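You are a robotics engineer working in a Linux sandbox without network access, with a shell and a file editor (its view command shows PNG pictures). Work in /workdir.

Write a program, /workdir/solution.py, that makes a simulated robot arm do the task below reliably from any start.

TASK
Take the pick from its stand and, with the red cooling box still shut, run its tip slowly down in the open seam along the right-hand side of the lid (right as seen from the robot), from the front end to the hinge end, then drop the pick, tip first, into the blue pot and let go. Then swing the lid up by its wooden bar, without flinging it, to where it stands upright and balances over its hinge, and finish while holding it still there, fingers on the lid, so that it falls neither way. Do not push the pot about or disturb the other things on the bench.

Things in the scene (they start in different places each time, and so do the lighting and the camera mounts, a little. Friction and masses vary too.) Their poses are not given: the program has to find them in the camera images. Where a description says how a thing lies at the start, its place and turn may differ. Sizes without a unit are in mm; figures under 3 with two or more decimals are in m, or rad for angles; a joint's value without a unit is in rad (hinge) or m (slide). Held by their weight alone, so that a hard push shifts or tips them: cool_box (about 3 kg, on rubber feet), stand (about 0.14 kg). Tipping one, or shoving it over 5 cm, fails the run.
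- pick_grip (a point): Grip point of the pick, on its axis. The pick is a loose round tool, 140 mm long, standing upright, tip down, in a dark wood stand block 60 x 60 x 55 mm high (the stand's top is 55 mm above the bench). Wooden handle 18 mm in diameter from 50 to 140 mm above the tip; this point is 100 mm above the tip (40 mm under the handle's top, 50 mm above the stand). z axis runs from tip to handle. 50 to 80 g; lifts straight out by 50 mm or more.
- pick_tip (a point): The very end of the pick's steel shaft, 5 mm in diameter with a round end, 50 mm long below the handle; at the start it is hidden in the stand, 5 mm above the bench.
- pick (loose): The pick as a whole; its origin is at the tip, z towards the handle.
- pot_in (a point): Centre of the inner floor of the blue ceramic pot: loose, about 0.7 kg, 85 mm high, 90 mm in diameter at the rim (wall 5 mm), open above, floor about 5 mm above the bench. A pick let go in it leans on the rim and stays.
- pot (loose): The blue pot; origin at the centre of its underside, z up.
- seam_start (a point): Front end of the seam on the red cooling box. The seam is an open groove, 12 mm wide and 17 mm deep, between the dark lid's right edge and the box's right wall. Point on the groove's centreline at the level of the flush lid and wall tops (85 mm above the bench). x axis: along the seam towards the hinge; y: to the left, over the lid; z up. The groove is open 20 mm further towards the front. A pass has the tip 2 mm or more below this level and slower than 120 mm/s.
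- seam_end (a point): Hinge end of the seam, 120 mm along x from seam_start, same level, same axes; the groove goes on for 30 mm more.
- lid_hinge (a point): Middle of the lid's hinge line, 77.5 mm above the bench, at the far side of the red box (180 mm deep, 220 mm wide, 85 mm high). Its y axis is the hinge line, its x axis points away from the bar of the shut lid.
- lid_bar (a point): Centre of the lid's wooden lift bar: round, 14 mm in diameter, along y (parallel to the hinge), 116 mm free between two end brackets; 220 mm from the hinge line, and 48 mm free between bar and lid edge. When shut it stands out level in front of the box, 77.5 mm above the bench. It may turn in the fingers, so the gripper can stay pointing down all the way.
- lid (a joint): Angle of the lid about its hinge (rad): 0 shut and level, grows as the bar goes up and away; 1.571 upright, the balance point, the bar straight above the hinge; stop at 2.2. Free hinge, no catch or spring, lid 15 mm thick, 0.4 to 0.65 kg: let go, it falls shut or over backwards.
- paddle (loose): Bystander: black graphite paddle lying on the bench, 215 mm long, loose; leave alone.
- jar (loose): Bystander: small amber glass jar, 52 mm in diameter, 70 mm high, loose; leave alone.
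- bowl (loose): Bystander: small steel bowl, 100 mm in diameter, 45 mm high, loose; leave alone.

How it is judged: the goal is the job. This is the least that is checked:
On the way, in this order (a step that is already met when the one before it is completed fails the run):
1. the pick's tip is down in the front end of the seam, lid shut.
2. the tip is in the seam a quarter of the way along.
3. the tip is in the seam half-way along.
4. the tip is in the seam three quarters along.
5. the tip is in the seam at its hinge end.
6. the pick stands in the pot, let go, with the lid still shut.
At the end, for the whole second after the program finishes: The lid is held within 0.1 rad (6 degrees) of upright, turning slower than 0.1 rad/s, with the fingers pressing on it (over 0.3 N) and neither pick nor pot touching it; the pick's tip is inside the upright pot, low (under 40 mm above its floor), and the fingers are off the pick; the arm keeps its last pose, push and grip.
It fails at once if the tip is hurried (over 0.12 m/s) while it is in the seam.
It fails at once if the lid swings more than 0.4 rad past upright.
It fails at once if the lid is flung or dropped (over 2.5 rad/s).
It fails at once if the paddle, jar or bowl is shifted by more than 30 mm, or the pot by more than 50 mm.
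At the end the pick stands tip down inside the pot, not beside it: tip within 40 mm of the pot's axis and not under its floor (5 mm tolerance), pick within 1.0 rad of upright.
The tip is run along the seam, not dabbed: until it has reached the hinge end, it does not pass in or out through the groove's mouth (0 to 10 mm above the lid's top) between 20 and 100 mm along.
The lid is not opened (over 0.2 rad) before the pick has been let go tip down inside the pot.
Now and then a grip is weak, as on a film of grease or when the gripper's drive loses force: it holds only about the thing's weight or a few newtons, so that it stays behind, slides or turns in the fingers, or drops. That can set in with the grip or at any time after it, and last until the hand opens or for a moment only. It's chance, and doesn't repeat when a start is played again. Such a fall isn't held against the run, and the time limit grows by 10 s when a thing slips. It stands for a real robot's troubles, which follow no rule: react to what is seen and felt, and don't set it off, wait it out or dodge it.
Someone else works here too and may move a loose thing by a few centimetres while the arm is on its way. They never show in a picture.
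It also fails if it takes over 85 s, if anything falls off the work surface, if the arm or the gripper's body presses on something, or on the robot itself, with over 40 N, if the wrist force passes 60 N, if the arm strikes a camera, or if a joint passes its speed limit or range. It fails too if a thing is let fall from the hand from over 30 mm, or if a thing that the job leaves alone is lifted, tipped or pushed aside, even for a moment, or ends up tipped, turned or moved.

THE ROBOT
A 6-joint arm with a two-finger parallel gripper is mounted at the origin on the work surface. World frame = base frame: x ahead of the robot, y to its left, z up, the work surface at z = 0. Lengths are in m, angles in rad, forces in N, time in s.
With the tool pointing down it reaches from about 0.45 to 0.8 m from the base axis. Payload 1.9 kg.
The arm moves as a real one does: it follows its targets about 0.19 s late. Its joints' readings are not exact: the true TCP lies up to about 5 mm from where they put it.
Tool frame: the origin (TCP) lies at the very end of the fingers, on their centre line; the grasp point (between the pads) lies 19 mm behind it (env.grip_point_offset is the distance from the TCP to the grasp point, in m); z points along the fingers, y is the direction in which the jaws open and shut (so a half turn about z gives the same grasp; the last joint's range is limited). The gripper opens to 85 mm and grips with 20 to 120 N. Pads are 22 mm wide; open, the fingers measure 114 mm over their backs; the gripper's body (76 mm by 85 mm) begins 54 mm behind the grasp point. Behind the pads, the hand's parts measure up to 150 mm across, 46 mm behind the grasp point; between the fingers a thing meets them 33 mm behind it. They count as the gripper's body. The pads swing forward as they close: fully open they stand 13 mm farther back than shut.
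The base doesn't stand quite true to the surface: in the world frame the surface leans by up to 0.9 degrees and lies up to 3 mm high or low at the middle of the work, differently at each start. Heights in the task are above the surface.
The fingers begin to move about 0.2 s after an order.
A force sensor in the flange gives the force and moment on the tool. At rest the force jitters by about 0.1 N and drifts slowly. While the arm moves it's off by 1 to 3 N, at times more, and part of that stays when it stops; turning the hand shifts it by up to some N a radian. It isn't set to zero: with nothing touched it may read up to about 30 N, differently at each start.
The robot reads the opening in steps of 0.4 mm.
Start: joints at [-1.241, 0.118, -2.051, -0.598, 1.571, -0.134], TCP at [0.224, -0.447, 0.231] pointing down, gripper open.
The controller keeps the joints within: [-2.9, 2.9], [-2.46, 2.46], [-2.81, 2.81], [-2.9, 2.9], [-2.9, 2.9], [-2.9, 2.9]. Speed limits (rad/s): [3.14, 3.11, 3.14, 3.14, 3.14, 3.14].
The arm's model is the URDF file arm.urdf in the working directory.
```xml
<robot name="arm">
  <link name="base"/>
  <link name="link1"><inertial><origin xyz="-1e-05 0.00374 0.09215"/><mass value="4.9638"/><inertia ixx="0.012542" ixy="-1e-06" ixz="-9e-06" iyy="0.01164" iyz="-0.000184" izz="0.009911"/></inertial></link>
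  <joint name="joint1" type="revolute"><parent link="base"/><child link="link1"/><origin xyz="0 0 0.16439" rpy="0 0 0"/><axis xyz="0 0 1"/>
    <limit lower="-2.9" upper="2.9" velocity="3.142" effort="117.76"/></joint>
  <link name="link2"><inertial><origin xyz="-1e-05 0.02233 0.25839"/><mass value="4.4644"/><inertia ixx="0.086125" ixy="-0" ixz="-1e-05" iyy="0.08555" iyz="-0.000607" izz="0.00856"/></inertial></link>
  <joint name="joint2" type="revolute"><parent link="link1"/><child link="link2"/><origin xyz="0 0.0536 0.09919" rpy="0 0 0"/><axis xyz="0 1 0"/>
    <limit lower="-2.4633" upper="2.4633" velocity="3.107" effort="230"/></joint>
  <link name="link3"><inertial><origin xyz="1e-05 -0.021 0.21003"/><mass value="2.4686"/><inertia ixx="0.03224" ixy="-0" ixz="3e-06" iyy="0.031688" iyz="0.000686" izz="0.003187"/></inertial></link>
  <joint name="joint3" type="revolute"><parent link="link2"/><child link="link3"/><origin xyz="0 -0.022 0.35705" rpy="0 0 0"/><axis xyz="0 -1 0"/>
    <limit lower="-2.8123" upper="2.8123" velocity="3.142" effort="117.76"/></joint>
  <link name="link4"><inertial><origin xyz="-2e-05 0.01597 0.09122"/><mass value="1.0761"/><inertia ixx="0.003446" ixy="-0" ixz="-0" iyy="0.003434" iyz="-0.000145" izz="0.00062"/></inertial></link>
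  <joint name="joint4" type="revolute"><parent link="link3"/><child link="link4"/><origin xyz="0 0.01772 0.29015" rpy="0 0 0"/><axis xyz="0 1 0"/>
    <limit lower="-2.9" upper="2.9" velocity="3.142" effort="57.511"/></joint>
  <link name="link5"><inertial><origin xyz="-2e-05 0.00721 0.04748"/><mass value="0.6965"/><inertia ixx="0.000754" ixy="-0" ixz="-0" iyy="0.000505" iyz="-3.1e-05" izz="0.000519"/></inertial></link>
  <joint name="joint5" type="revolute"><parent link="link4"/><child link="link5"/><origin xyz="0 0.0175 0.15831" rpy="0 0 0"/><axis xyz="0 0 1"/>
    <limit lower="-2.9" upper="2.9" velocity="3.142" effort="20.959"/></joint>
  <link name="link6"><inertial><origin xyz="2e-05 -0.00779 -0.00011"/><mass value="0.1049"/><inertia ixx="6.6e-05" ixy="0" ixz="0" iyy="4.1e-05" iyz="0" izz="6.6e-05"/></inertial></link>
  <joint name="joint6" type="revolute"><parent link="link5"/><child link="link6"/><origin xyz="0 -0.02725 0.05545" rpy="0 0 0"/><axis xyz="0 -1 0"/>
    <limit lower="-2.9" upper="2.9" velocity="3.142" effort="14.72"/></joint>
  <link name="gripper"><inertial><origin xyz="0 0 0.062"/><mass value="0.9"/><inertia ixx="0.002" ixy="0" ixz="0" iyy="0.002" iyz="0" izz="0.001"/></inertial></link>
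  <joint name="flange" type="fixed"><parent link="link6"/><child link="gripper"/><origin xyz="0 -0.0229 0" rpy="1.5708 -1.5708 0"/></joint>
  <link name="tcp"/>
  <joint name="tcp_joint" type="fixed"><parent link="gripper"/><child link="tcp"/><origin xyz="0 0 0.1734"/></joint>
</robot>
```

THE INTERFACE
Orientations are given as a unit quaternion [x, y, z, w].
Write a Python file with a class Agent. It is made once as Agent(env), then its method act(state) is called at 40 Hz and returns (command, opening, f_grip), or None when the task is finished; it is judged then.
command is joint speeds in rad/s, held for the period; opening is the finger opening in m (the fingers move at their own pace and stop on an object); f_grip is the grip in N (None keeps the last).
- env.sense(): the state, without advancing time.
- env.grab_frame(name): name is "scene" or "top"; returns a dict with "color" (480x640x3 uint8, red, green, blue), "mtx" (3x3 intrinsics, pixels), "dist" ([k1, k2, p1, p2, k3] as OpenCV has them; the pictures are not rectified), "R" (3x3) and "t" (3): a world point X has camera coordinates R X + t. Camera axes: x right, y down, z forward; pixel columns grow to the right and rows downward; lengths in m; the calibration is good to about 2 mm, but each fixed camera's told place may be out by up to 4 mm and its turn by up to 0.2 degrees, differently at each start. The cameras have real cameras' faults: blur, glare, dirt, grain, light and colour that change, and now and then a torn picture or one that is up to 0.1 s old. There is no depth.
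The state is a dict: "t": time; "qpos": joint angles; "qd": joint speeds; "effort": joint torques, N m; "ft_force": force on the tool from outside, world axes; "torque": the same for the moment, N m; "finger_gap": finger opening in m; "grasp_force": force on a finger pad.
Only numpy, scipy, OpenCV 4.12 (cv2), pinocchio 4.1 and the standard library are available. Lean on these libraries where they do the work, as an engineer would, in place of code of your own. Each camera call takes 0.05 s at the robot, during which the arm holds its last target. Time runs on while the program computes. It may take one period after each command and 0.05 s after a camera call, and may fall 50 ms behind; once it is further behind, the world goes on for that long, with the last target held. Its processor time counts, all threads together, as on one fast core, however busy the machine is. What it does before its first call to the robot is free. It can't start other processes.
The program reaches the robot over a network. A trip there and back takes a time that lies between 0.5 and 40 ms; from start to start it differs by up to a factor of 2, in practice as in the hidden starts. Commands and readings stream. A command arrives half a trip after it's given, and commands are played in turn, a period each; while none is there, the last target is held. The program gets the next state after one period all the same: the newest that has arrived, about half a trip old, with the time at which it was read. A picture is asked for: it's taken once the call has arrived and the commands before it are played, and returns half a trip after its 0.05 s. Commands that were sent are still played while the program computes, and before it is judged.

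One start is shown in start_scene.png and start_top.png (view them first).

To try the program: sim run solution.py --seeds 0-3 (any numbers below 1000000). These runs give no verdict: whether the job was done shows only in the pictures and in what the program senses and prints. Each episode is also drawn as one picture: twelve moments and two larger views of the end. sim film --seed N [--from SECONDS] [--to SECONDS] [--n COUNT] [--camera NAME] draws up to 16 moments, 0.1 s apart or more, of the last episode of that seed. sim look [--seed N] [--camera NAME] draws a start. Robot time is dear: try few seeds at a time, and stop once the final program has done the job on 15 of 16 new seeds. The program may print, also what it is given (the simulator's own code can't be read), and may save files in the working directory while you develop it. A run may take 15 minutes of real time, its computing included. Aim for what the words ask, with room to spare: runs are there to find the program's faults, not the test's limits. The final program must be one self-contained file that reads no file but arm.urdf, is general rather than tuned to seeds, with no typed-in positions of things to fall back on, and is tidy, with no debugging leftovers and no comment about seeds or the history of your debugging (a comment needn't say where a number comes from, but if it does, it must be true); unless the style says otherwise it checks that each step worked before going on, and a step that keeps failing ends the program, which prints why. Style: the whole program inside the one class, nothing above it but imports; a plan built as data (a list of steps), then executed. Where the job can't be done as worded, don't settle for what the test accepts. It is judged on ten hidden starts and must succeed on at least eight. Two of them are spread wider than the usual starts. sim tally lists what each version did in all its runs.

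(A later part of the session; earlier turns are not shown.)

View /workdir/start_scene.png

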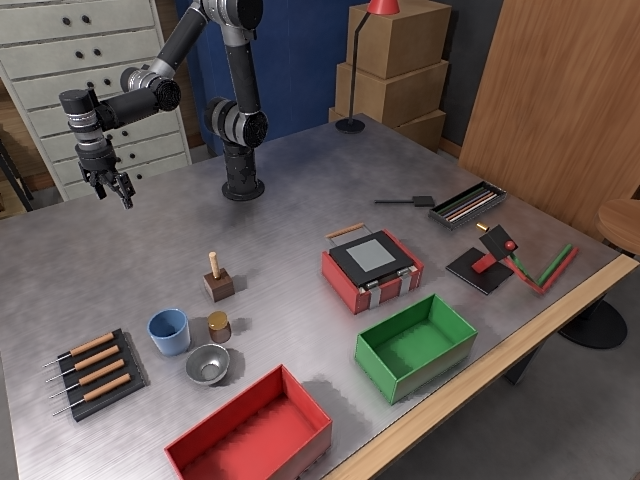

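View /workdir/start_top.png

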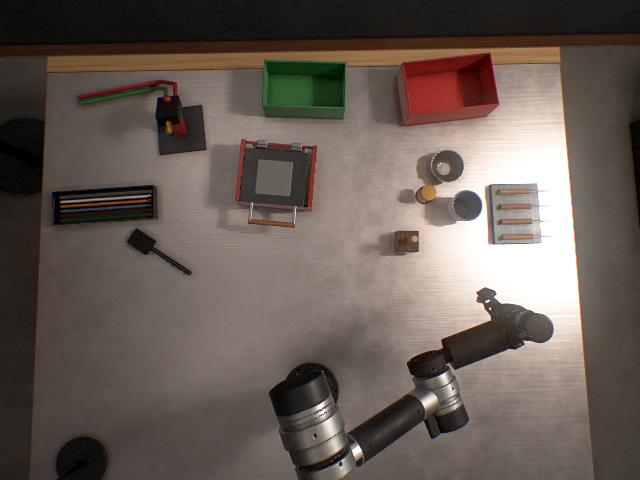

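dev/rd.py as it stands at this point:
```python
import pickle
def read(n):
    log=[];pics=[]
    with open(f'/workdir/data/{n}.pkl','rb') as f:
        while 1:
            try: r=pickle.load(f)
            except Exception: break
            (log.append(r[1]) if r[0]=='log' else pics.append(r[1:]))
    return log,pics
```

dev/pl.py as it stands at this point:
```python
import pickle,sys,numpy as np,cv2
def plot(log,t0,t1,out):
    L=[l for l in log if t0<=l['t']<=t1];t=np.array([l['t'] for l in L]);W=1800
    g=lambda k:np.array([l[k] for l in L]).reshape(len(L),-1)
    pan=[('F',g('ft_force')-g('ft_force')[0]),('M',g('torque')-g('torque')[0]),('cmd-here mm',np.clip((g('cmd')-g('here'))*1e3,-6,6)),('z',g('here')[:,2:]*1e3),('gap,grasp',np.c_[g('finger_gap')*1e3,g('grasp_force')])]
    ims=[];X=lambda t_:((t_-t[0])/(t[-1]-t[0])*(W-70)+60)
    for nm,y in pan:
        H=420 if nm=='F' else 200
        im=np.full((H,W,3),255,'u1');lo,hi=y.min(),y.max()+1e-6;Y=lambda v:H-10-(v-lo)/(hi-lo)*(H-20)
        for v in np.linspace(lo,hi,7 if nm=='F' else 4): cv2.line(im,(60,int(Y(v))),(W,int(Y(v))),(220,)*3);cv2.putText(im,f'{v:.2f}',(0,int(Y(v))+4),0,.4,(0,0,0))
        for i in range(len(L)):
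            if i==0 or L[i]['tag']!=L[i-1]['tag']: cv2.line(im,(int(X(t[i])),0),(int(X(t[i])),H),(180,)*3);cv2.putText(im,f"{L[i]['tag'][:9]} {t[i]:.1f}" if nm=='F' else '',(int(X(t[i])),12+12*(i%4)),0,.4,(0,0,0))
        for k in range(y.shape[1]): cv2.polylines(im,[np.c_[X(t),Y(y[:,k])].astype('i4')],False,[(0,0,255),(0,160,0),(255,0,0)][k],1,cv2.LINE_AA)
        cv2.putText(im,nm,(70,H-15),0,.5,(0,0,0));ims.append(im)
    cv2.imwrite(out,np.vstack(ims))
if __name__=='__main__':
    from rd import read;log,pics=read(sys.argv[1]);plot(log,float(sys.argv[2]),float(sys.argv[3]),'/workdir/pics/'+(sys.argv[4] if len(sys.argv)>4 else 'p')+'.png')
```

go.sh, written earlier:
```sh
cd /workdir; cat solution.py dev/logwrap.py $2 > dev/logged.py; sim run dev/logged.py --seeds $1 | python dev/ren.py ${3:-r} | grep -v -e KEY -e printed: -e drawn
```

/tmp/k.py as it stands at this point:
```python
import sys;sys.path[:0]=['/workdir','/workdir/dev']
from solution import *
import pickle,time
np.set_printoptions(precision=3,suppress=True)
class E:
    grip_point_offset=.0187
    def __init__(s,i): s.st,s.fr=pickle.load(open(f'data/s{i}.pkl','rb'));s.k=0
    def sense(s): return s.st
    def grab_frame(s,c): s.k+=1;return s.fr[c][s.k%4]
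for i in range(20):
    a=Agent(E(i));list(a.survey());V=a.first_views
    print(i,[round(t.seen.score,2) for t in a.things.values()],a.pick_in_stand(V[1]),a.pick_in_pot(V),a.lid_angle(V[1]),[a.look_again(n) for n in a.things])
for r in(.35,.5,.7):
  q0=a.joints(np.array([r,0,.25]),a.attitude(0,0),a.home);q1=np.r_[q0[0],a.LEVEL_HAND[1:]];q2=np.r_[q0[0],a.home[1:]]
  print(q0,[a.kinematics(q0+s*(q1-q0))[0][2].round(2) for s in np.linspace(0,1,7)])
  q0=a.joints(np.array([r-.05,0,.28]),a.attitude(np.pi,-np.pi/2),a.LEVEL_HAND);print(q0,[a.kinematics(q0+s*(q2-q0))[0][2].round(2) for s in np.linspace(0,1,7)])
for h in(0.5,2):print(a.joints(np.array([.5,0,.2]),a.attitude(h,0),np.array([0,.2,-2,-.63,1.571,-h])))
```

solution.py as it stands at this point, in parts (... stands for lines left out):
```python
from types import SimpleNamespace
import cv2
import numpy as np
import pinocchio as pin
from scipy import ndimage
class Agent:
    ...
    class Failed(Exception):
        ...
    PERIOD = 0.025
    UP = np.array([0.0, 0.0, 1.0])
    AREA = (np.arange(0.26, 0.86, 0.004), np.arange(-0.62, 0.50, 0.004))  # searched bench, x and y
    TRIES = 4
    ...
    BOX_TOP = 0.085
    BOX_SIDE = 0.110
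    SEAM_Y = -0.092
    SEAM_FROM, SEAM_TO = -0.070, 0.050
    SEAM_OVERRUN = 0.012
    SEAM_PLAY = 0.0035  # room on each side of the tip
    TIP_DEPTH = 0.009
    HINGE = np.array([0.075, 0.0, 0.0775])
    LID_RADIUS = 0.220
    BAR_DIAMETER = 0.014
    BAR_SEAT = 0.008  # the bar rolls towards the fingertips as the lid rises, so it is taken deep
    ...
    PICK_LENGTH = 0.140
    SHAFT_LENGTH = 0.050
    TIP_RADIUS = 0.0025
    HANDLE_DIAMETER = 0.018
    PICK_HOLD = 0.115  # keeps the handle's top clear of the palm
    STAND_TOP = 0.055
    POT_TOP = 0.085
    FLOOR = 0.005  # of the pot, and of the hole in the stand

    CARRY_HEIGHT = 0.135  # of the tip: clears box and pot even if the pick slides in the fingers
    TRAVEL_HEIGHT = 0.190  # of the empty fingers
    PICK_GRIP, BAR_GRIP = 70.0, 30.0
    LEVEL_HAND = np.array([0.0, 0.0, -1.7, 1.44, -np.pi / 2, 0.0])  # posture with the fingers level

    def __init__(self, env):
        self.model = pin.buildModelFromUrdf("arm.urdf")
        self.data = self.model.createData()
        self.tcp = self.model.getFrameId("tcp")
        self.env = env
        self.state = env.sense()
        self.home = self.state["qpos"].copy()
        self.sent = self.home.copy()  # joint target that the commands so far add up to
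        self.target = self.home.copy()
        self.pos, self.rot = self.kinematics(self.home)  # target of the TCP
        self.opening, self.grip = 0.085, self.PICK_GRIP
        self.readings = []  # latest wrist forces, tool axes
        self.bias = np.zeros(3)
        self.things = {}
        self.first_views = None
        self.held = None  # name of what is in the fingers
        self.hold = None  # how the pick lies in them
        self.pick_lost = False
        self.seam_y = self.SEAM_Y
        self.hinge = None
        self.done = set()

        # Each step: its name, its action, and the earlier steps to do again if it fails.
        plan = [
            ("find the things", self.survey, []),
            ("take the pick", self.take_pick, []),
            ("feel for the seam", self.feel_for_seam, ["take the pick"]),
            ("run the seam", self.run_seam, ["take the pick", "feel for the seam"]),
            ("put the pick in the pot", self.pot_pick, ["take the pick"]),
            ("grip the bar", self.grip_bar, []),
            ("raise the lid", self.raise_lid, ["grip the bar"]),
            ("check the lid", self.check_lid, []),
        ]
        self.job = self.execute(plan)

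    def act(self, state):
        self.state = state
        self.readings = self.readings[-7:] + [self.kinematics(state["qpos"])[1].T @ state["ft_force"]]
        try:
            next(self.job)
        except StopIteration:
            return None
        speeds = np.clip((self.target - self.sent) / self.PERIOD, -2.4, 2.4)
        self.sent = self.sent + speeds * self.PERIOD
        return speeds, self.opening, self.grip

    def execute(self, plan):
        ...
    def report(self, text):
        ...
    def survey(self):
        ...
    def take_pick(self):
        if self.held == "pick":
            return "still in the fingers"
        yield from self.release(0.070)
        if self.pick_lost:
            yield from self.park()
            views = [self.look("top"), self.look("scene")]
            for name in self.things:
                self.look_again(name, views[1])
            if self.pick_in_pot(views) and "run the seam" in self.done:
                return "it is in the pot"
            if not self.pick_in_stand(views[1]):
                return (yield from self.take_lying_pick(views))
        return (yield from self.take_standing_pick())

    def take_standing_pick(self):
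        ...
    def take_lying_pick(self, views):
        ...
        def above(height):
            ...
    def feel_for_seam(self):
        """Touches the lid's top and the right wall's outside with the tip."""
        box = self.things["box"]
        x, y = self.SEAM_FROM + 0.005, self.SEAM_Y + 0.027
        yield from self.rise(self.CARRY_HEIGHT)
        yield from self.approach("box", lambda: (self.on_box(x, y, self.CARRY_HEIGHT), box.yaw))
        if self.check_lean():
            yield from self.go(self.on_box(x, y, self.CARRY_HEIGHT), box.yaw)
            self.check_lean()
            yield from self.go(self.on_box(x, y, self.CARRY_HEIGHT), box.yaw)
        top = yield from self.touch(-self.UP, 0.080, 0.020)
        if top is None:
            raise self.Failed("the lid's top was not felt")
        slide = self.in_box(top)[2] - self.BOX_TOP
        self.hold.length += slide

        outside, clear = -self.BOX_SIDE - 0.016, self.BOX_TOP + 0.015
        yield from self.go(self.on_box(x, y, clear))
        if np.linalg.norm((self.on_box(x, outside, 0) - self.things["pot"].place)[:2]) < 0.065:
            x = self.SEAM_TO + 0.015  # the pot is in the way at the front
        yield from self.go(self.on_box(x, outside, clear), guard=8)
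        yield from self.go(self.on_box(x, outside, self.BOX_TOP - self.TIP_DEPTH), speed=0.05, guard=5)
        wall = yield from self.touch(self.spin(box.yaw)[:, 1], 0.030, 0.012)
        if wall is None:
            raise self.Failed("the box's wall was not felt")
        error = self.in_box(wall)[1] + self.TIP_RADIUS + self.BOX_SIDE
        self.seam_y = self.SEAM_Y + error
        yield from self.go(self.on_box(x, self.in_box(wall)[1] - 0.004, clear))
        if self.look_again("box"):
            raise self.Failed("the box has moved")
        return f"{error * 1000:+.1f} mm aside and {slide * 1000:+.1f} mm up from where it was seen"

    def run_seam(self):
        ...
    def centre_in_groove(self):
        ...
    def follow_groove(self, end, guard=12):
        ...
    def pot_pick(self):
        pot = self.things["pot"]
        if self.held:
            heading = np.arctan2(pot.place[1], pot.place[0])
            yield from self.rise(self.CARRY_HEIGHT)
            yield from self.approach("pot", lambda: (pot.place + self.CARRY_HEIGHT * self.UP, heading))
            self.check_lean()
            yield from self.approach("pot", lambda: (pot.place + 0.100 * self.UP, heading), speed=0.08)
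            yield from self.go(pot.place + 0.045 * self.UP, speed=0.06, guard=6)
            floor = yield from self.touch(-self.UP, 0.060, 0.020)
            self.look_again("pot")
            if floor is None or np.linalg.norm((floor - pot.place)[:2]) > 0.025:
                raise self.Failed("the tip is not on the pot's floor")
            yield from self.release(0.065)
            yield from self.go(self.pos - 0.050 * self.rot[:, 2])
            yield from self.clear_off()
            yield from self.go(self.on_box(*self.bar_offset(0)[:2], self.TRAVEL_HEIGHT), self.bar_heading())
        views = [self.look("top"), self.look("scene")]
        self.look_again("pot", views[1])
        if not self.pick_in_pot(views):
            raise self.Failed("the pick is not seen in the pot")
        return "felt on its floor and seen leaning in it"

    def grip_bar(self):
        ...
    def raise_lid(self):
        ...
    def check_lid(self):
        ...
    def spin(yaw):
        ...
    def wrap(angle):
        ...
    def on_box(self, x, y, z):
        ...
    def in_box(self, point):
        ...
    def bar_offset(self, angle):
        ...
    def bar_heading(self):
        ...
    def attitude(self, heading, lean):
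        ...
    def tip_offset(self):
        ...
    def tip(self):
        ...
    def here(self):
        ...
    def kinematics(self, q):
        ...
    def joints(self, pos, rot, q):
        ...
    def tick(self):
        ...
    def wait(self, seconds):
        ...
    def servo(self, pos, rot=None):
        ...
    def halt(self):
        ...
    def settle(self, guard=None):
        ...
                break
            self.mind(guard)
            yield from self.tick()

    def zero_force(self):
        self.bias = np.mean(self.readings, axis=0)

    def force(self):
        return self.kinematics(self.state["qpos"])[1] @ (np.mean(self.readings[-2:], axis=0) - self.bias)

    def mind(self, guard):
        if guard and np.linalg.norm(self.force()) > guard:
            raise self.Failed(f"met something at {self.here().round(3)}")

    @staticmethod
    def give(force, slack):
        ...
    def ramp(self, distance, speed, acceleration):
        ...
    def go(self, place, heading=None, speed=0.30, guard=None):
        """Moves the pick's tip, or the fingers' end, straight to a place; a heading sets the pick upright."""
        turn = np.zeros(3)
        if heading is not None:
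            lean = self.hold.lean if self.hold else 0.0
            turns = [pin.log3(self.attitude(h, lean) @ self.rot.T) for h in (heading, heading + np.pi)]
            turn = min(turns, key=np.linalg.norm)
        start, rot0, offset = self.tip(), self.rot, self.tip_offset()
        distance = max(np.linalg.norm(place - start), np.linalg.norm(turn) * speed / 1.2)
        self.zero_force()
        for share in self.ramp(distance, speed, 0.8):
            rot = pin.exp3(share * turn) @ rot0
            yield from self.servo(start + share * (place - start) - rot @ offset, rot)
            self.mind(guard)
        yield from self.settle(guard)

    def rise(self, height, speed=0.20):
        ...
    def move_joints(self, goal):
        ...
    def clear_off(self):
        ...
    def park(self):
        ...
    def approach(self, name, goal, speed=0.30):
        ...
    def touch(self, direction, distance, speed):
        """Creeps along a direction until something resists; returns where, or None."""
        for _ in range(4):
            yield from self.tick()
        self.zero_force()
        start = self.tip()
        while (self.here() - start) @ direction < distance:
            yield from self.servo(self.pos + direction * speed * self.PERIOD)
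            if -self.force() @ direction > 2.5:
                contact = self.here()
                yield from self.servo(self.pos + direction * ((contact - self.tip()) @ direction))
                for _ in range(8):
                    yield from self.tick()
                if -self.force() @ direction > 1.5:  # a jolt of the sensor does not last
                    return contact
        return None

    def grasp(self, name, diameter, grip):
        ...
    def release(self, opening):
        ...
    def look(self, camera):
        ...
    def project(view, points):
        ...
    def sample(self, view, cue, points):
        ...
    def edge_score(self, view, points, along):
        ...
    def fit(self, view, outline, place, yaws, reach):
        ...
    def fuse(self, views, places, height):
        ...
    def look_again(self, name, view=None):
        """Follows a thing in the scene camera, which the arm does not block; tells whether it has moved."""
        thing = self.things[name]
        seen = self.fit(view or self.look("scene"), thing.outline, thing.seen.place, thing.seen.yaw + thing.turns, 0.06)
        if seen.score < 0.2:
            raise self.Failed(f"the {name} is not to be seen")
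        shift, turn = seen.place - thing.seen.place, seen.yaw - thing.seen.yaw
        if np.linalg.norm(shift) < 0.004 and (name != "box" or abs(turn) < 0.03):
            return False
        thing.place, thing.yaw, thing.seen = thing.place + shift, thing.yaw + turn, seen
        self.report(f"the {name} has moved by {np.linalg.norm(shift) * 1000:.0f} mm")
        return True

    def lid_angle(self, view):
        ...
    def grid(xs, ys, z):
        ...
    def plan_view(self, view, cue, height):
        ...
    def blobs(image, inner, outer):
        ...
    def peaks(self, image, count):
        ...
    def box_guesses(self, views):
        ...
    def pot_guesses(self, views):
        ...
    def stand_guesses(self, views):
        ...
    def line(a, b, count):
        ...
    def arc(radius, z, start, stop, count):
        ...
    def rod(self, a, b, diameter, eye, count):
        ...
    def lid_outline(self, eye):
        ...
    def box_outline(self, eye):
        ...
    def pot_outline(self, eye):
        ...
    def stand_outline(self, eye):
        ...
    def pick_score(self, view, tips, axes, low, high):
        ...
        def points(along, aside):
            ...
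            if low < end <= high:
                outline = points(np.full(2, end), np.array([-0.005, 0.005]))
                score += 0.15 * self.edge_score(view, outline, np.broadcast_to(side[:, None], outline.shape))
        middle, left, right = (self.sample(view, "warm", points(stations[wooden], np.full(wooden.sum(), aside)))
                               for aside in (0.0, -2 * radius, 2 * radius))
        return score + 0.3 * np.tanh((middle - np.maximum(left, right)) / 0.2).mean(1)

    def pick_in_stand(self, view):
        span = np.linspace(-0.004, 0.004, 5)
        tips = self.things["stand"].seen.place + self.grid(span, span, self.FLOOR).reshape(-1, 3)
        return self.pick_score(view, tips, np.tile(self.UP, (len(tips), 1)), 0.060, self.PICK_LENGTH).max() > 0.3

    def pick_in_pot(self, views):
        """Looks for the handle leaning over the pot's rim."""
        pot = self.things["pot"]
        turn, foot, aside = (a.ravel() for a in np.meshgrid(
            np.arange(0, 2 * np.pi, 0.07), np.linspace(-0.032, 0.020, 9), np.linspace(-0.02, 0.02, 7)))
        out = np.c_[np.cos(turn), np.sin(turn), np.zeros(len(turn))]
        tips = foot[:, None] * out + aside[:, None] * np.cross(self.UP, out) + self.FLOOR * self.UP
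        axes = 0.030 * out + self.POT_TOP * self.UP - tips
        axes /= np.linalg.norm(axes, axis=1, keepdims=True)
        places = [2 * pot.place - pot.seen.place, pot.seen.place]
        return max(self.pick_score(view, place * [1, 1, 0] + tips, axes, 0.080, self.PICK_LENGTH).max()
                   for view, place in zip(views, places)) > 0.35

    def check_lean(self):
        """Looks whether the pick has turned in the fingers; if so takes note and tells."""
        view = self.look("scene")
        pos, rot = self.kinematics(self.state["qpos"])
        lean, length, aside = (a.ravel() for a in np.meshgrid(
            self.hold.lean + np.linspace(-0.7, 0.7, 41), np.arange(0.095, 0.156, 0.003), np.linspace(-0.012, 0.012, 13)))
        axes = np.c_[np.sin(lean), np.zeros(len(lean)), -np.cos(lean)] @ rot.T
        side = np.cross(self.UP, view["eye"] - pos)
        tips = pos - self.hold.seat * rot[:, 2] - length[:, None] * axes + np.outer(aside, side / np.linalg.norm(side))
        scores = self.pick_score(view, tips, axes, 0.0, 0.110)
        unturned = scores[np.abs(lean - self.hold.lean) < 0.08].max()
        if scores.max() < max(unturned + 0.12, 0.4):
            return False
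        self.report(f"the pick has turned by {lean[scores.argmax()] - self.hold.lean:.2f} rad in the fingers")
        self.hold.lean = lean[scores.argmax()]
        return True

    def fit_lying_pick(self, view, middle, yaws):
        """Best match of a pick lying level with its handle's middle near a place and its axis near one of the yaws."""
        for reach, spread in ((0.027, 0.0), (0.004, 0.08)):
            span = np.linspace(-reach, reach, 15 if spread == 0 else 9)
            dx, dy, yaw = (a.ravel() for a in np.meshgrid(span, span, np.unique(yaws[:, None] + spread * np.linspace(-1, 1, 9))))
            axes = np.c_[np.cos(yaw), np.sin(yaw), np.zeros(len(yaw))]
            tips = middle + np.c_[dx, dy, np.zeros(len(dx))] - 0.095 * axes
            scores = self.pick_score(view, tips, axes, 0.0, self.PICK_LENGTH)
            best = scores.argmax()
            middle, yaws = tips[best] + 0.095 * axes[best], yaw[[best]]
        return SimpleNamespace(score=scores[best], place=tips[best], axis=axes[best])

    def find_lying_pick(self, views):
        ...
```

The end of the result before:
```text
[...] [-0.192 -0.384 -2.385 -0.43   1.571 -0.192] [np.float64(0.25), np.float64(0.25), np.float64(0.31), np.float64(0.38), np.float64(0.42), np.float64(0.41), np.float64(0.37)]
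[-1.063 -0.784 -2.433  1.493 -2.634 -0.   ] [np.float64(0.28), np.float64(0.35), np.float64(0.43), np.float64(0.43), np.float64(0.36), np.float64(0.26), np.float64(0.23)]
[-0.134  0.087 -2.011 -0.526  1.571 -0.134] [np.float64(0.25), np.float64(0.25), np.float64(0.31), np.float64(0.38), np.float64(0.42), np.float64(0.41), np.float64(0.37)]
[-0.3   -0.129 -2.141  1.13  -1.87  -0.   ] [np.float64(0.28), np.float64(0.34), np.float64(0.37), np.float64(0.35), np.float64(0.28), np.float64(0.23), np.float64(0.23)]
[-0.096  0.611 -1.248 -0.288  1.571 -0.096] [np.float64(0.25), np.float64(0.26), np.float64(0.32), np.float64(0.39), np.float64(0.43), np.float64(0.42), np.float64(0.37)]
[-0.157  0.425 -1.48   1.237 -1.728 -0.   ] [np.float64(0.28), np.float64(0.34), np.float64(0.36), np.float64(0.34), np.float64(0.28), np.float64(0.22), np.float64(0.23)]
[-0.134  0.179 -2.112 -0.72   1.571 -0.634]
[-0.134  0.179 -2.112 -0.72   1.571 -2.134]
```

```bash
cd /workdir; time bash dev/go.sh 2-5
```

```text
seed 2: ran (58.81 s, 4.58 s of it while the program computed)
  peaks (forces smoothed over 0.04 s; joint_speed as a share of its limit): {'wrist_N': 15.71, 'joint_speed': 0.53}; upsets: ['cool_box was moved 19 mm at 43.5 s']
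      0.0 s  find the things: box at [0.581 0.087], pot at [ 0.575 -0.17 ], stand at [ 0.378 -0.272]
      7.3 s  take the pick: from the stand, fingers 16.4 mm apart
     18.1 s  feel for the seam: -1.1 mm aside and +3.8 mm up from where it was seen
     29.9 s  run the seam: groove felt at both ends, -1.3 and +3.1 mm from where expected
     42.1 s  put the pick in the pot: felt on its floor and seen leaning in it
     44.1 s  the box has moved by 18 mm
     50.3 s  grip the bar: +1.4 mm from where it was seen
     56.9 s  raise the lid: force up to 16 N, the bar crept 10 mm along the fingers
     57.2 s  check the lid: seen at 1.565 rad, held with 31 N
seed 3: ran (61.41 s, 4.64 s of it while the program computed)
  peaks (forces smoothed over 0.04 s; joint_speed as a share of its limit): {'wrist_N': 18.09, 'joint_speed': 0.5}; upsets: ['cool_box was moved 25 mm at 9.4 s']
      0.0 s  find the things: box at [0.495 0.208], pot at [ 0.555 -0.18 ], stand at [ 0.378 -0.438]
      7.3 s  take the pick: from the stand, fingers 16.4 mm apart
     10.1 s  the box has moved by 24 mm
     20.7 s  feel for the seam: +2.2 mm aside and +3.1 mm up from where it was seen
     32.3 s  run the seam: groove felt at both ends, -1.4 and +3.0 mm from where expected
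     45.3 s  put the pick in the pot: felt on its floor and seen leaning in it
     52.9 s  grip the bar: +0.5 mm from where it was seen
     59.5 s  raise the lid: force up to 18 N, the bar crept 12 mm along the fingers
     59.8 s  check the lid: seen at 1.545 rad, held with 31 N
seed 4: ran (63.09 s, 3.5 s of it while the program computed)
  peaks (forces smoothed over 0.04 s; joint_speed as a share of its limit): {'wrist_N': 18.55, 'joint_speed': 0.54}
      0.0 s  find the things: box at [0.599 0.064], pot at [ 0.43  -0.264], stand at [ 0.523 -0.115]
      6.3 s  take the pick failed: the grip on the pick is only 3 N
     13.3 s  take the pick: from the stand, fingers 16.4 mm apart
     23.6 s  feel for the seam: -0.3 mm aside and +0.3 mm up from where it was seen
     35.3 s  run the seam: groove felt at both ends, -1.0 and +3.0 mm from where expected
     48.0 s  put the pick in the pot: felt on its floor and seen leaning in it
     54.5 s  grip the bar: +1.7 mm from where it was seen
     61.1 s  raise the lid: force up to 19 N, the bar crept 9 mm along the fingers
     61.4 s  check the lid: seen at 1.550 rad, held with 30 N
seed 5: ran (58.96 s, 4.32 s of it while the program computed)
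  peaks (forces smoothed over 0.04 s; joint_speed as a share of its limit): {'wrist_N': 14.25, 'joint_speed': 0.58}
      0.0 s  find the things: box at [0.635 0.127], pot at [ 0.417 -0.187], stand at [ 0.527 -0.334]
      7.5 s  take the pick: from the stand, fingers 16.4 mm apart
     18.9 s  feel for the seam: +0.2 mm aside and +4.1 mm up from where it was seen
     30.9 s  run the seam: groove felt at both ends, -1.0 and +2.9 mm from where expected
     39.2 s  the pot has moved by 4 mm
     43.9 s  put the pick in the pot: felt on its floor and seen leaning in it
     50.5 s  grip the bar: +0.8 mm from where it was seen
     57.1 s  raise the lid: force up to 16 N, the bar crept 8 mm along the fingers
     57.4 s  check the lid: seen at 1.550 rad, held with 31 N
4 run

real	6m29.477s
user	0m0.220s
sys	0m0.101s
```

```bash
cd /workdir/dev; cat > pb.py <<'E'
from rd import read;from pl import plot
import sys,numpy as np,pinocchio as pin
log,pics=read(sys.argv[1]);t0,t1=float(sys.argv[2]),float(sys.argv[3])
th=[p[-1] for p in pics if p[1]<t1 and 'box' in p[-1]][-1]['box'];B=pin.rpy.rpyToMatrix(0,0,th[1])
for l in log:
    for k in('ft_force','torque'): l[k]=l[k]@B
    for k in('cmd','here'): l[k]=(l[k]-th[0])@B
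    l['finger_gap']=np.clip(l['here'][1]+.092,-.025,.01);l['grasp_force']=np.clip(l['cmd'][1]+.092,-.025,.01)*1e3
plot(log,t0,t1,'../pics/p.png')
E
python pb.py r5 11 32
```

View /workdir/pics/p.png

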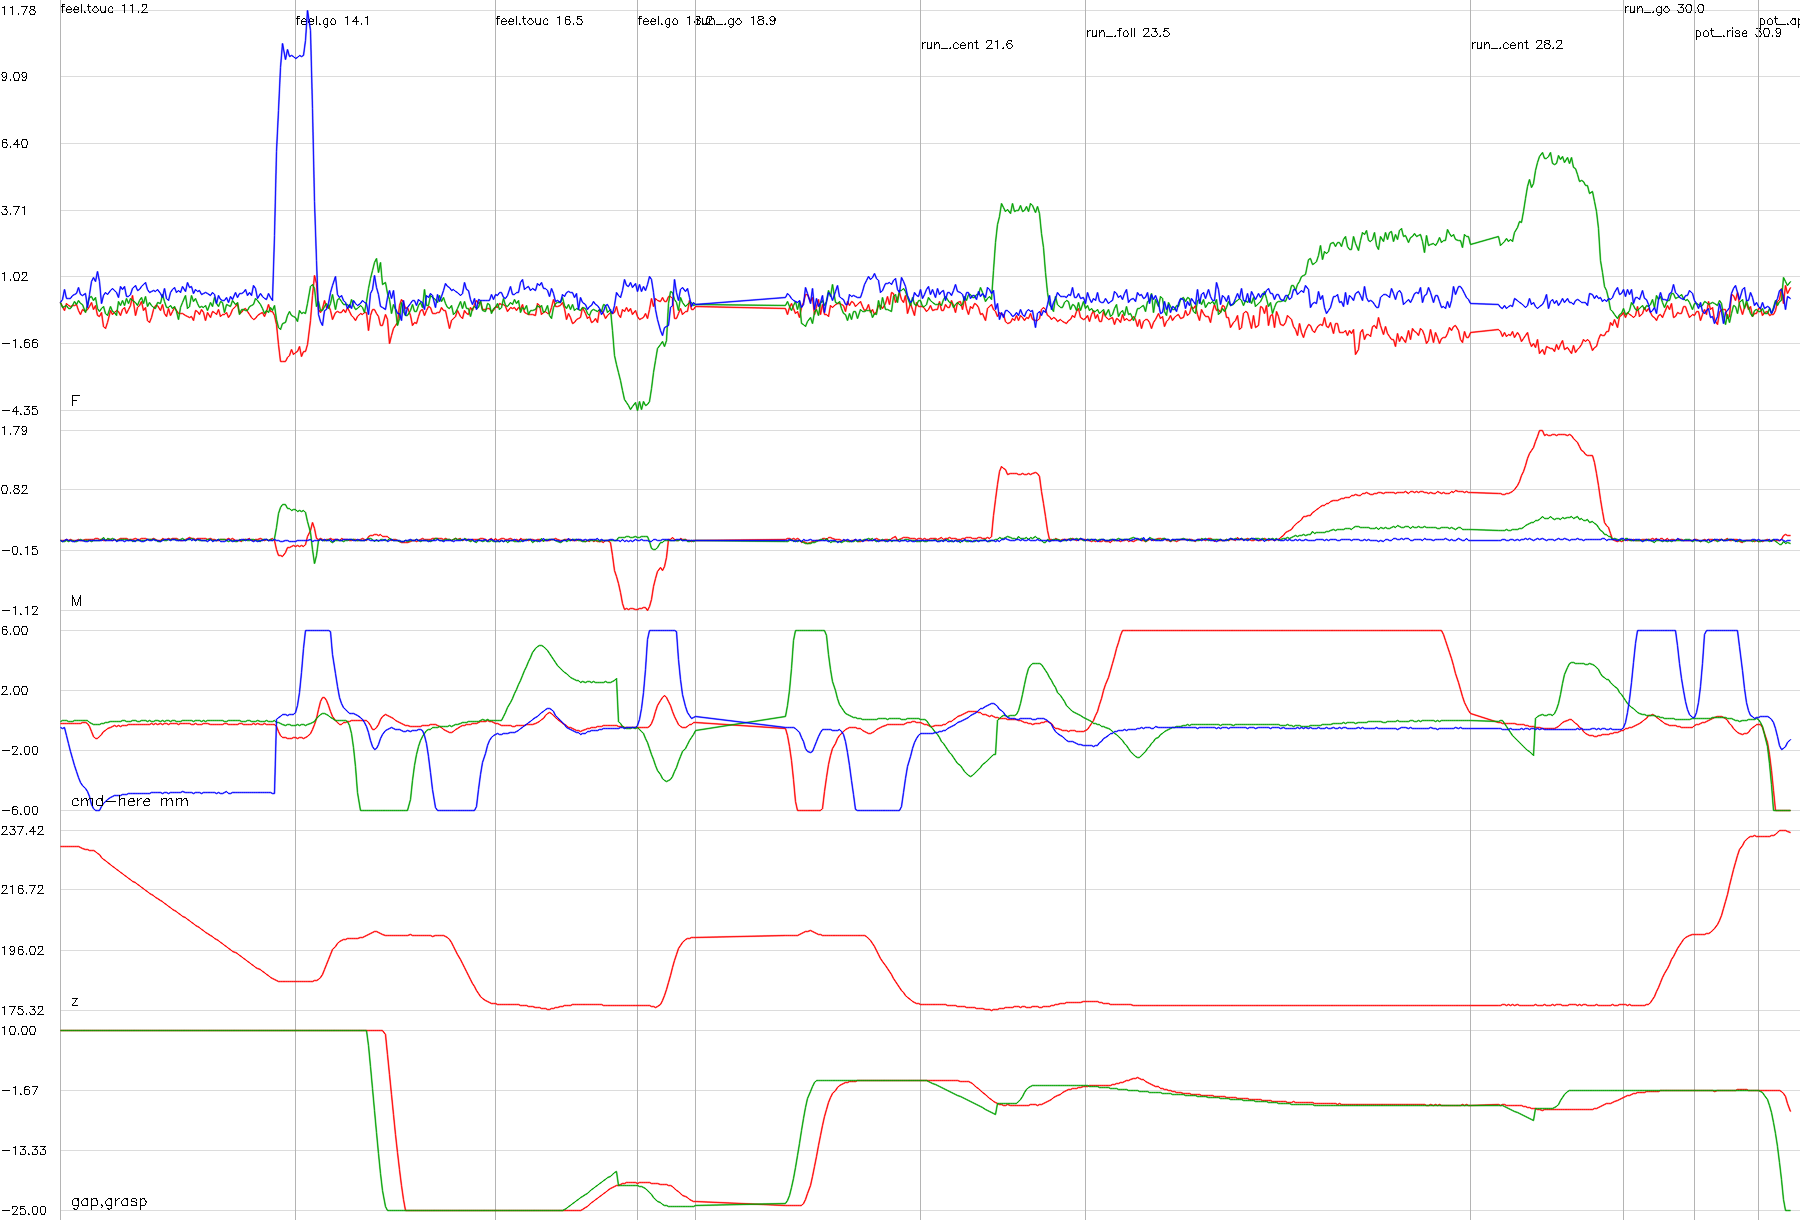

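```bash
cd /workdir; python - <<'E'
s=open('solution.py').read()
def rep(a,b):
    global s
    assert s.count(a)==1,a
    s=s.replace(a,b)
rep('''        self.readings = []  # latest wrist forces, tool axes
        self.bias = np.zeros(3)
''','''        self.readings = []  # latest force and moment at the wrist, in tool axes
        self.bias = np.zeros((2, 3))
''')
rep('''        self.readings = self.readings[-7:] + [self.kinematics(state["qpos"])[1].T @ state["ft_force"]]
''','''        wrench = np.array([state["ft_force"], state["torque"]]) @ self.kinematics(state["qpos"])[1]
        self.readings = self.readings[-7:] + [wrench]
''')
rep('''    def force(self):
        return self.kinematics(self.state["qpos"])[1] @ (np.mean(self.readings[-2:], axis=0) - self.bias)
''','''    def wrench(self):
        """Force and moment on the tool since the last zeroing, in world axes."""
        return (np.mean(self.readings[-2:], axis=0) - self.bias) @ self.kinematics(self.state["qpos"])[1].T

    def force(self):
        return self.wrench()[0]

    def resistance(self, direction):
        """Push against the tip's motion, as a share of what counts as contact; the moment is the finer gauge."""
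        force, moment = self.wrench()
        axis = np.cross(self.rot @ (self.tip_offset() + self.FLANGE_TO_TCP * self.UP), direction)
        if np.linalg.norm(axis) > 0.12:
            return -(moment @ axis) / (axis @ axis) / 0.5
        return -(force @ direction) / 2.5
''')
rep('''    PICK_GRIP, BAR''','''    FLANGE_TO_TCP = 0.1734
    PICK_GRIP, BAR''')
rep('''        self.zero_force()
        for share in self.ramp(distance''','''        if guard:
            self.zero_force()
        for share in self.ramp(distance''')
rep('if -self.force() @ direction > 2.5:','if self.resistance(direction) > 1:')
rep('if -self.force() @ direction > 1.5:','if self.resistance(direction) > 0.6:')
rep('''        seen = self.fit(view or self.look("scene"), thing.outline, thing.seen.place, thing.seen.yaw + thing.turns, 0.06)
''','''        view = view or self.look("scene")
        seen = self.fit(view, thing.outline, thing.seen.place, [thing.seen.yaw], 0.003)
        if seen.score > 0.9 * thing.seen.score and np.linalg.norm(seen.place - thing.seen.place) < 0.003:
            return False
        seen = self.fit(view, thing.outline, thing.seen.place, thing.seen.yaw + thing.turns, 0.06)
''')
rep('''np.linalg.norm(shift) < 0.004 and''','''np.linalg.norm(shift) < (0.007 if name == "pot" else 0.004) and''')
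open('solution.py','w').write(s)
E
cat > dev/off.py <<'E'
import sys;sys.path[:0]=['/workdir','/workdir/dev']
import os;os.chdir('/workdir')
from solution import *
from rd import read
np.set_printoptions(precision=3,suppress=True,linewidth=200)
class E:
    grip_point_offset=.0187
    def sense(s): return dict(qpos=np.array([-1.241,0.118,-2.051,-0.598,1.571,-0.134]),t=0)
    def grab_frame(s,c): return s.f[c]
def replay(n):
    log,pics=read(n);e=E();a=Agent(e);e.f={p[0]:p[4] for p in pics[:2]};list(a.survey())
    for c,t,q,tag,f,hold,th in pics[2:]:
        e.f[c]=f;a.state=dict(qpos=q,t=t);a.hold=hold and SimpleNamespace(**hold)
        for k,(p,y,seen) in th.items(): a.things[k].place=p;a.things[k].yaw=y;a.things[k].seen=SimpleNamespace(**seen)
        yield a,c,t,tag,f
def spy(a):
    rec=[];f=Agent.pick_score
    def g(*x): r=f(a,*x);rec.append((r,x));return r
    a.pick_score=g;return rec
E
cat > /tmp/k.py <<'E'
import sys;sys.path[:0]=['/workdir/dev']
from off import *
import pickle
for n in sys.argv[1:]:
    L=None
    for a,c,t,tag,f in replay(n):
        if c=='scene':
            v=a.look(c)
            print(n,round(t,1),tag[1:3],[round(float(a.fit(v,x.outline,x.seen.place,[x.seen.yaw],.003).score/x.seen.score),2) for x in a.things.values()],end=' ')
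            if a.hold:
                rec=spy(a);a.check_lean();r=rec[0][0].reshape(21,41,13);k=np.unravel_index(r.argmax(),r.shape);print('lean',(k[1]-20)*.035,'len',95+3*k[0],'aside',k[2]*2-12,r.max().round(2),r[:,18:23].max().round(2),end='')
            if L=='top':
                rec=spy(a);a.pick_in_pot([a.look('top'),v]);a.pick_in_pot(a.first_views);a.pick_in_stand(v);a.pick_in_stand(a.first_views[1]);print('POT',np.array([r[0].max() for r in rec]),end='')
            print()
        L=c
for i in range(20):
    e=E();e.f={c:x[0] for c,x in pickle.load(open(f'data/s{i}.pkl','rb'))[1].items()};a=Agent(e);list(a.survey());rec=spy(a);a.pick_in_pot(a.first_views);a.pick_in_stand(a.first_views[1]);print(i,np.array([r[0].max() for r in rec]))
E
python /tmp/k.py r2 r3 r4 r5
cat > /tmp/n.py <<'E'
import sys;sys.path[:0]=['/workdir/dev']
from rd import read;import numpy as np
for n in sys.argv[1:]:
    log,_=read(n);i=0;o=[]
    for i in range(1,len(log)):
        if 'touch' in log[i]['full'] and 'touch' not in log[i-1]['full']:
            M=np.array([l['torque'] for l in log[i-3:i+30]]);F=np.array([l['ft_force'] for l in log[i-3:i+30]]);M=M-M[:8].mean(0);F=F-F[:8].mean(0);o.append((np.abs((M[1:]+M[:-1])/2).max().round(3).item(),np.abs((F[1:]+F[:-1])/2).max().round(1).item()))
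    print(n,o)
E
python /tmp/n.py r2 r3 r4 r5
```

```text
r2 2.5 ['take_pick', 'take_standing_pick'] [1.0, 1.01, 1.0] 
r2 4.2 ['take_pick', 'take_standing_pick'] [1.0, 1.03, 1.05] 
r2 9.2 ['feel_for_seam', 'approach'] [0.98, 1.0, 0.58] lean 0.31500000000000006 len 95 aside 0 0.55 0.45
r2 9.2 ['feel_for_seam', 'approach'] [0.99, 1.0, 0.57] lean 0.35000000000000003 len 95 aside 2 0.57 0.5
r2 18.1 ['feel_for_seam', 'go'] [0.99, 1.0, 0.58] lean 0.14 len 131 aside 4 0.6 0.58
r2 27.2 ['run_seam', 'follow_groove'] [0.6, 0.95, 0.59] lean -0.035 len 107 aside 0 0.72 0.72
r2 32.0 ['pot_pick', 'approach'] [1.01, 1.0, 0.6] lean 0.21000000000000002 len 143 aside 6 0.66 0.62
r2 32.0 ['pot_pick', 'approach'] [1.01, 1.0, 0.59] lean 0.42000000000000004 len 101 aside 2 0.66 0.58
r2 33.4 ['pot_pick', 'approach'] [1.01, 0.97, 0.59] lean 0.42000000000000004 len 104 aside 2 0.62 0.6
r2 37.5 ['pot_pick', 'touch'] [1.01, 0.73, 0.6]  37.5 s  the pick has turned by 0.35 rad in the fingers
lean 0.35000000000000003 len 95 aside 0 0.71 0.42
r2 42.1 ['pot_pick', 'go'] [1.0, 0.78, 0.58] POT [ 0.818  0.894  0.206  0.151 -0.271  0.714]
r2 44.1 ['grip_bar', 'approach'] [0.6, 0.76, 0.59] 
r2 45.6 ['grip_bar', 'approach'] [0.99, 0.75, 0.59] 
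r2 48.1 ['grip_bar', 'go'] [0.92, 0.76, 0.59] 
r2 57.2 ['check_lid', 'wait'] [0.26, 0.75, 0.59] 
r3 2.4 ['take_pick', 'take_standing_pick'] [1.0, 1.01, 1.0] 
r3 4.1 ['take_pick', 'take_standing_pick'] [1.0, 1.0, 0.98] 
r3 10.1 ['feel_for_seam', 'approach'] [0.53, 0.99, 0.5] lean 0.385 len 98 aside 6 0.52 0.51
r3 11.6 ['feel_for_seam', 'approach'] [0.99, 0.98, 0.51] lean 0.35000000000000003 len 95 aside 6 0.57 0.54
r3 11.6 ['feel_for_seam', 'approach'] [0.99, 0.99, 0.51] lean 0.07 len 116 aside 0 0.59 0.59
r3 20.7 ['feel_for_seam', 'go'] [0.99, 0.98, 0.51] lean -0.035 len 110 aside -2 0.55 0.55
r3 29.7 ['run_seam', 'follow_groove'] [0.53, 0.98, 0.5] lean 0.0 len 119 aside -2 0.72 0.72
r3 35.0 ['pot_pick', 'approach'] [1.0, 0.99, 0.49] lean 0.21000000000000002 len 149 aside 4 0.73 0.71
r3 35.0 ['pot_pick', 'approach'] [1.0, 0.99, 0.49] lean 0.385 len 107 aside 2 0.74 0.68
r3 36.3 ['pot_pick', 'approach'] [1.0, 0.95, 0.48]  36.3 s  the pick has turned by 0.35 rad in the fingers
lean 0.35000000000000003 len 104 aside 4 0.78 0.58
r3 40.4 ['pot_pick', 'touch'] [0.99, 0.75, 0.47]  40.4 s  the pick has turned by 0.42 rad in the fingers
lean 0.42000000000000004 len 122 aside 6 0.74 0.49
r3 45.3 ['pot_pick', 'go'] [0.99, 0.81, 0.51] POT [ 0.814  0.839  0.097  0.205 -0.256  0.737]
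r3 47.8 ['grip_bar', 'approach'] [0.98, 0.79, 0.5] 
r3 50.4 ['grip_bar', 'go'] [0.9, 0.78, 0.51] 
r3 59.8 ['check_lid', 'wait'] [0.24, 0.8, 0.51] 
r4 3.1 ['take_pick', 'take_standing_pick'] [0.99, 1.04, 1.02] 
r4 4.7 ['take_pick', 'take_standing_pick'] [0.98, 1.03, 1.05] 
r4 8.6 ['take_pick', 'take_standing_pick'] [0.99, 1.04, 1.02] 
r4 10.2 ['take_pick', 'take_standing_pick'] [0.98, 1.04, 1.06] 
r4 14.6 ['feel_for_seam', 'approach'] [0.97, 1.03, 0.65] lean 0.17500000000000002 len 110 aside 6 0.55 0.52
r4 14.6 ['feel_for_seam', 'approach'] [0.97, 1.04, 0.65] lean 0.17500000000000002 len 125 aside 8 0.53 0.51
r4 23.6 ['feel_for_seam', 'go'] [0.98, 1.04, 0.66] lean 0.035 len 119 aside 2 0.72 0.72
r4 32.6 ['run_seam', 'follow_groove'] [0.63, 1.03, 0.64] lean -0.24500000000000002 len 107 aside -2 0.61 0.6
r4 38.0 ['pot_pick', 'approach'] [0.98, 1.05, 0.66] lean 0.10500000000000001 len 125 aside -4 0.71 0.69
r4 38.0 ['pot_pick', 'approach'] [0.98, 1.07, 0.66] lean 0.17500000000000002 len 131 aside -6 0.74 0.73
r4 39.3 ['pot_pick', 'approach'] [0.98, 1.02, 0.66] lean 0.10500000000000001 len 125 aside -4 0.52 0.51
r4 43.4 ['pot_pick', 'touch'] [1.0, 0.79, 0.62] lean 0.45500000000000007 len 104 aside -2 0.35 0.33
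r4 48.0 ['pot_pick', 'go'] [0.98, 0.96, 0.64] POT [ 0.72   0.706  0.392  0.131 -0.015  0.769]
r4 50.0 ['grip_bar', 'approach'] [0.98, 0.92, 0.64] 
r4 52.4 ['grip_bar', 'go'] [0.91, 0.96, 0.65] 
r4 61.4 ['check_lid', 'wait'] [0.2, 0.95, 0.64] 
r5 2.7 ['take_pick', 'take_standing_pick'] [0.97, 0.75, 0.98] 
r5 4.4 ['take_pick', 'take_standing_pick'] [0.97, 0.83, 1.05] 
r5 9.7 ['feel_for_seam', 'approach'] [0.96, 0.98, 0.6] lean 0.035 len 122 aside 0 0.56 0.56
r5 9.7 ['feel_for_seam', 'approach'] [0.94, 0.93, 0.6] lean 0.035 len 122 aside 0 0.63 0.63
r5 18.9 ['feel_for_seam', 'go'] [0.98, 0.96, 0.64] lean 0.14 len 134 aside 2 0.73 0.72
r5 28.2 ['run_seam', 'follow_groove'] [0.52, 0.96, 0.64] lean -0.035 len 110 aside -2 0.61 0.61
r5 33.5 ['pot_pick', 'approach'] [0.97, 0.95, 0.65]  33.5 s  the pick has turned by 0.45 rad in the fingers
lean 0.45500000000000007 len 98 aside 4 0.63 0.46
r5 33.5 ['pot_pick', 'approach'] [0.98, 0.96, 0.64]  33.5 s  the pick has turned by 0.56 rad in the fingers
lean 0.56 len 98 aside 0 0.63 0.5
r5 34.9 ['pot_pick', 'approach'] [0.99, 0.93, 0.69]  34.9 s  the pick has turned by 0.45 rad in the fingers
lean 0.45500000000000007 len 101 aside 4 0.64 0.46
r5 39.2 ['pot_pick', 'touch'] [0.98, 0.53, 0.64]  39.2 s  the pick has turned by 0.52 rad in the fingers
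lean 0.525 len 149 aside -2 0.69 0.54
r5 43.9 ['pot_pick', 'go'] [0.93, 1.46, 0.62] POT [ 0.807  0.866  0.153  0.114 -0.245  0.62 ]
r5 45.8 ['grip_bar', 'approach'] [0.88, 1.4, 0.68] 
r5 48.1 ['grip_bar', 'go'] [0.77, 1.37, 0.65] 
r5 57.4 ['check_lid', 'wait'] [0.3, 1.35, 0.68] 
0 [0.238 0.147 0.659]
1 [0.077 0.147 0.695]
2 [0.313 0.149 0.716]
3 [0.104 0.201 0.741]
4 [0.395 0.143 0.769]
5 [-0.052  0.18   0.62 ]
6 [0.219 0.115 0.761]
7 [0.386 0.325 0.693]
8 [0.461 0.083 0.657]
9 [0.338 0.09  0.643]
10 [0.088 0.16  0.691]
11 [0.357 0.172 0.763]
12 [-0.014  0.185  0.635]
13 [0.359 0.129 0.64 ]
14 [0.259 0.165 0.73 ]
15 [0.287 0.09  0.594]
16 [0.174 0.125 0.598]
17 [0.179 0.083 0.732]
18 [0.084 0.138 0.603]
19 [0.324 0.062 0.644]
r2 [(0.031, 0.8), (0.025, 0.6), (0.019, 0.4), (1.114, 4.0), (0.022, 0.5)]
r3 [(0.029, 0.6), (0.018, 0.6), (0.028, 0.5), (0.98, 3.4), (0.024, 0.4)]
r4 [(0.033, 0.8), (0.024, 0.3), (0.027, 0.5), (0.953, 3.5), (0.016, 0.3)]
r5 [(0.04, 0.9), (0.03, 0.6), (0.023, 0.5), (1.031, 3.5), (0.032, 0.5)]
```

```bash
cd /workdir; cat > dev/ed.py <<'E'
s=open('/workdir/solution.py').read()
def rep(a,b):
    global s
    assert s.count(a)==1,(s.count(a),a)
    s=s.replace(a,b)
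def between(a,b,new):
    global s
    i=s.index(a);j=s.index(b,i);s=s[:i]+new+s[j:]
def save(): open('/workdir/solution.py','w').write(s)
E
cd dev; python - <<'E'
from ed import *
between('    def check_lean','    def fit_lying_pick','''    def check_lean(self):
        """Looks whether the pick has turned in the fingers; if so takes note and tells."""
        view = self.look("scene")
        pos, rot = self.kinematics(self.state["qpos"])
        pivot = pos - self.hold.seat * rot[:, 2]
        sight = (view["eye"] - pivot) / np.linalg.norm(view["eye"] - pivot)
        turn, length, aside = (a.ravel() for a in np.meshgrid(
            np.linspace(-0.7, 0.7, 41), np.arange(0.095, 0.156, 0.004), np.linspace(-0.012, 0.012, 13)))
        lean = self.hold.lean + turn
        axes = np.c_[np.sin(lean), np.zeros(len(lean)), -np.cos(lean)] @ rot.T
        # Only the slant in the picture counts: every trial is foreshortened like an upright pick.
        slant = axes - np.outer(axes @ sight, sight)
        axes = sight[2] * sight + np.hypot(*sight[:2]) * slant / np.linalg.norm(slant, axis=1, keepdims=True)
        side = np.cross(self.UP, sight) / np.hypot(*sight[:2])
        scores = self.pick_score(view, pivot - length[:, None] * axes + np.outer(aside, side), axes, 0.0, 0.110)
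        best = scores.argmax()
        if scores[best] < max(scores[np.abs(turn) < 0.05].max() + 0.10, 0.4):
            return False
        self.report(f"the pick has turned by {turn[best]:.2f} rad in the fingers")
        self.hold.lean = lean[best]
        return True

''')
between('    def pick_in_stand','    def pick_in_pot','''    def pick_in_stand(self, view):
        stand = self.things["stand"]
        seen = self.fit(view, stand.outline, stand.seen.place, stand.seen.yaw + stand.turns, 0.06)
        span = np.linspace(-0.004, 0.004, 5)
        tips = seen.place + self.grid(span, span, self.FLOOR).reshape(-1, 3)
        return self.pick_score(view, tips, np.tile(self.UP, (len(tips), 1)), 0.060, self.PICK_LENGTH).max() > 0.4

''')
rep('''        return max(self.pick_score(view, place * [1, 1, 0] + tips, axes, 0.080, self.PICK_LENGTH).max()
                   for view, place in zip(views, places)) > 0.35''','''        top, scene = (self.pick_score(view, place * [1, 1, 0] + tips, axes, 0.080, self.PICK_LENGTH).max()
                      for view, place in zip(views, places))
        return top > 0.55 or scene > 0.42''')
rep('for name in self.things:\n                self.look_again','for name in ("box", "pot"):\n                self.look_again')
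rep('seen.score > 0.9 * thing','seen.score > 0.8 * thing')
rep('''            yield from self.rise(self.CARRY_HEIGHT)
            yield from self.approach("pot", lambda: (pot.place + self.CARRY_HEIGHT * self.UP, heading))
            self.check_lean()
''','''            yield from self.rise(self.CARRY_HEIGHT)
            self.check_lean()
            yield from self.go(pot.place + self.CARRY_HEIGHT * self.UP, heading, guard=15)
''')
save()
E
cat > /tmp/k.py <<'E'
import sys;sys.path[:0]=['/workdir/dev']
from off import *
for n in sys.argv[1:]:
    for a,c,t,tag,f in replay(n):
        if c=='scene' and a.hold and tag[1]!='pot_pick':
            print(n,round(t,1),tag[1:3],end=' ');a.report=lambda x:0;l0=a.hold.lean
            for wrong in(0,.25,-.4):
                a.hold.lean=l0+wrong;rec=spy(a);d=a.check_lean();r=rec[0][0].reshape(16,41,13);k=np.unravel_index(r.argmax(),r.shape);print(' |',d,round(wrong+(k[1]-20)*.035,2),'len',95+4*k[0],r.max().round(2),r[:,19:22].max().round(2),end='')
            print()
E
python /tmp/k.py r2 r3 r4 r5
```

```text
r2 9.2 ['feel_for_seam', 'approach']  | False 0.14 len 111 0.47 0.45 | False 0.14 len 111 0.47 0.47 | True 0.09 len 119 0.48 0.3
r2 9.2 ['feel_for_seam', 'approach']  | False 0.18 len 119 0.5 0.49 | False 0.18 len 119 0.51 0.48 | True 0.2 len 119 0.51 0.35
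r2 18.1 ['feel_for_seam', 'go']  | False 0.14 len 119 0.58 0.58 | False 0.14 len 119 0.58 0.57 | True 0.2 len 119 0.58 0.46
r2 27.2 ['run_seam', 'follow_groove']  | False -0.04 len 107 0.7 0.7 | True -0.03 len 107 0.7 0.55 | True -0.02 len 107 0.71 0.53
r3 10.1 ['feel_for_seam', 'approach']  | False 0.0 len 111 0.51 0.51 | False 0.04 len 111 0.51 0.47 | True 0.06 len 111 0.51 0.28
r3 11.6 ['feel_for_seam', 'approach']  | False 0.07 len 123 0.53 0.52 | False 0.07 len 123 0.53 0.46 | True 0.06 len 123 0.53 0.34
r3 11.6 ['feel_for_seam', 'approach']  | False 0.07 len 111 0.6 0.59 | False 0.0 len 111 0.6 0.5 | True 0.02 len 111 0.6 0.38
r3 20.7 ['feel_for_seam', 'go']  | False -0.04 len 111 0.54 0.54 | False -0.03 len 111 0.54 0.49 | True -0.02 len 111 0.55 0.38
r3 29.7 ['run_seam', 'follow_groove']  | False 0.0 len 119 0.72 0.72 | True 0.0 len 119 0.73 0.53 | True -0.05 len 119 0.71 0.49
r4 14.6 ['feel_for_seam', 'approach']  | False 0.0 len 103 0.5 0.5 | False 0.07 len 103 0.5 0.47 | True 0.09 len 103 0.51 0.34
r4 14.6 ['feel_for_seam', 'approach']  | False 0.11 len 119 0.5 0.48 | False 0.11 len 119 0.5 0.46 | True 0.09 len 119 0.5 0.33
r4 23.6 ['feel_for_seam', 'go']  | False 0.14 len 119 0.71 0.7 | False 0.07 len 119 0.71 0.68 | True 0.12 len 119 0.71 0.55
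r4 32.6 ['run_seam', 'follow_groove']  | False -0.07 len 103 0.61 0.61 | False -0.1 len 103 0.61 0.53 | False -0.08 len 103 0.61 0.53
r5 9.7 ['feel_for_seam', 'approach']  | False 0.04 len 119 0.56 0.56 | True -0.07 len 123 0.56 0.44 | True -0.02 len 123 0.56 0.29
r5 9.7 ['feel_for_seam', 'approach']  | False 0.04 len 119 0.62 0.62 | True 0.04 len 119 0.61 0.5 | True 0.02 len 119 0.61 0.39
r5 18.9 ['feel_for_seam', 'go']  | False -0.11 len 123 0.72 0.72 | True -0.1 len 123 0.73 0.63 | True -0.08 len 123 0.73 0.6
r5 28.2 ['run_seam', 'follow_groove']  | False -0.04 len 111 0.62 0.62 | True -0.03 len 111 0.62 0.5 | True 0.02 len 111 0.61 0.44
```

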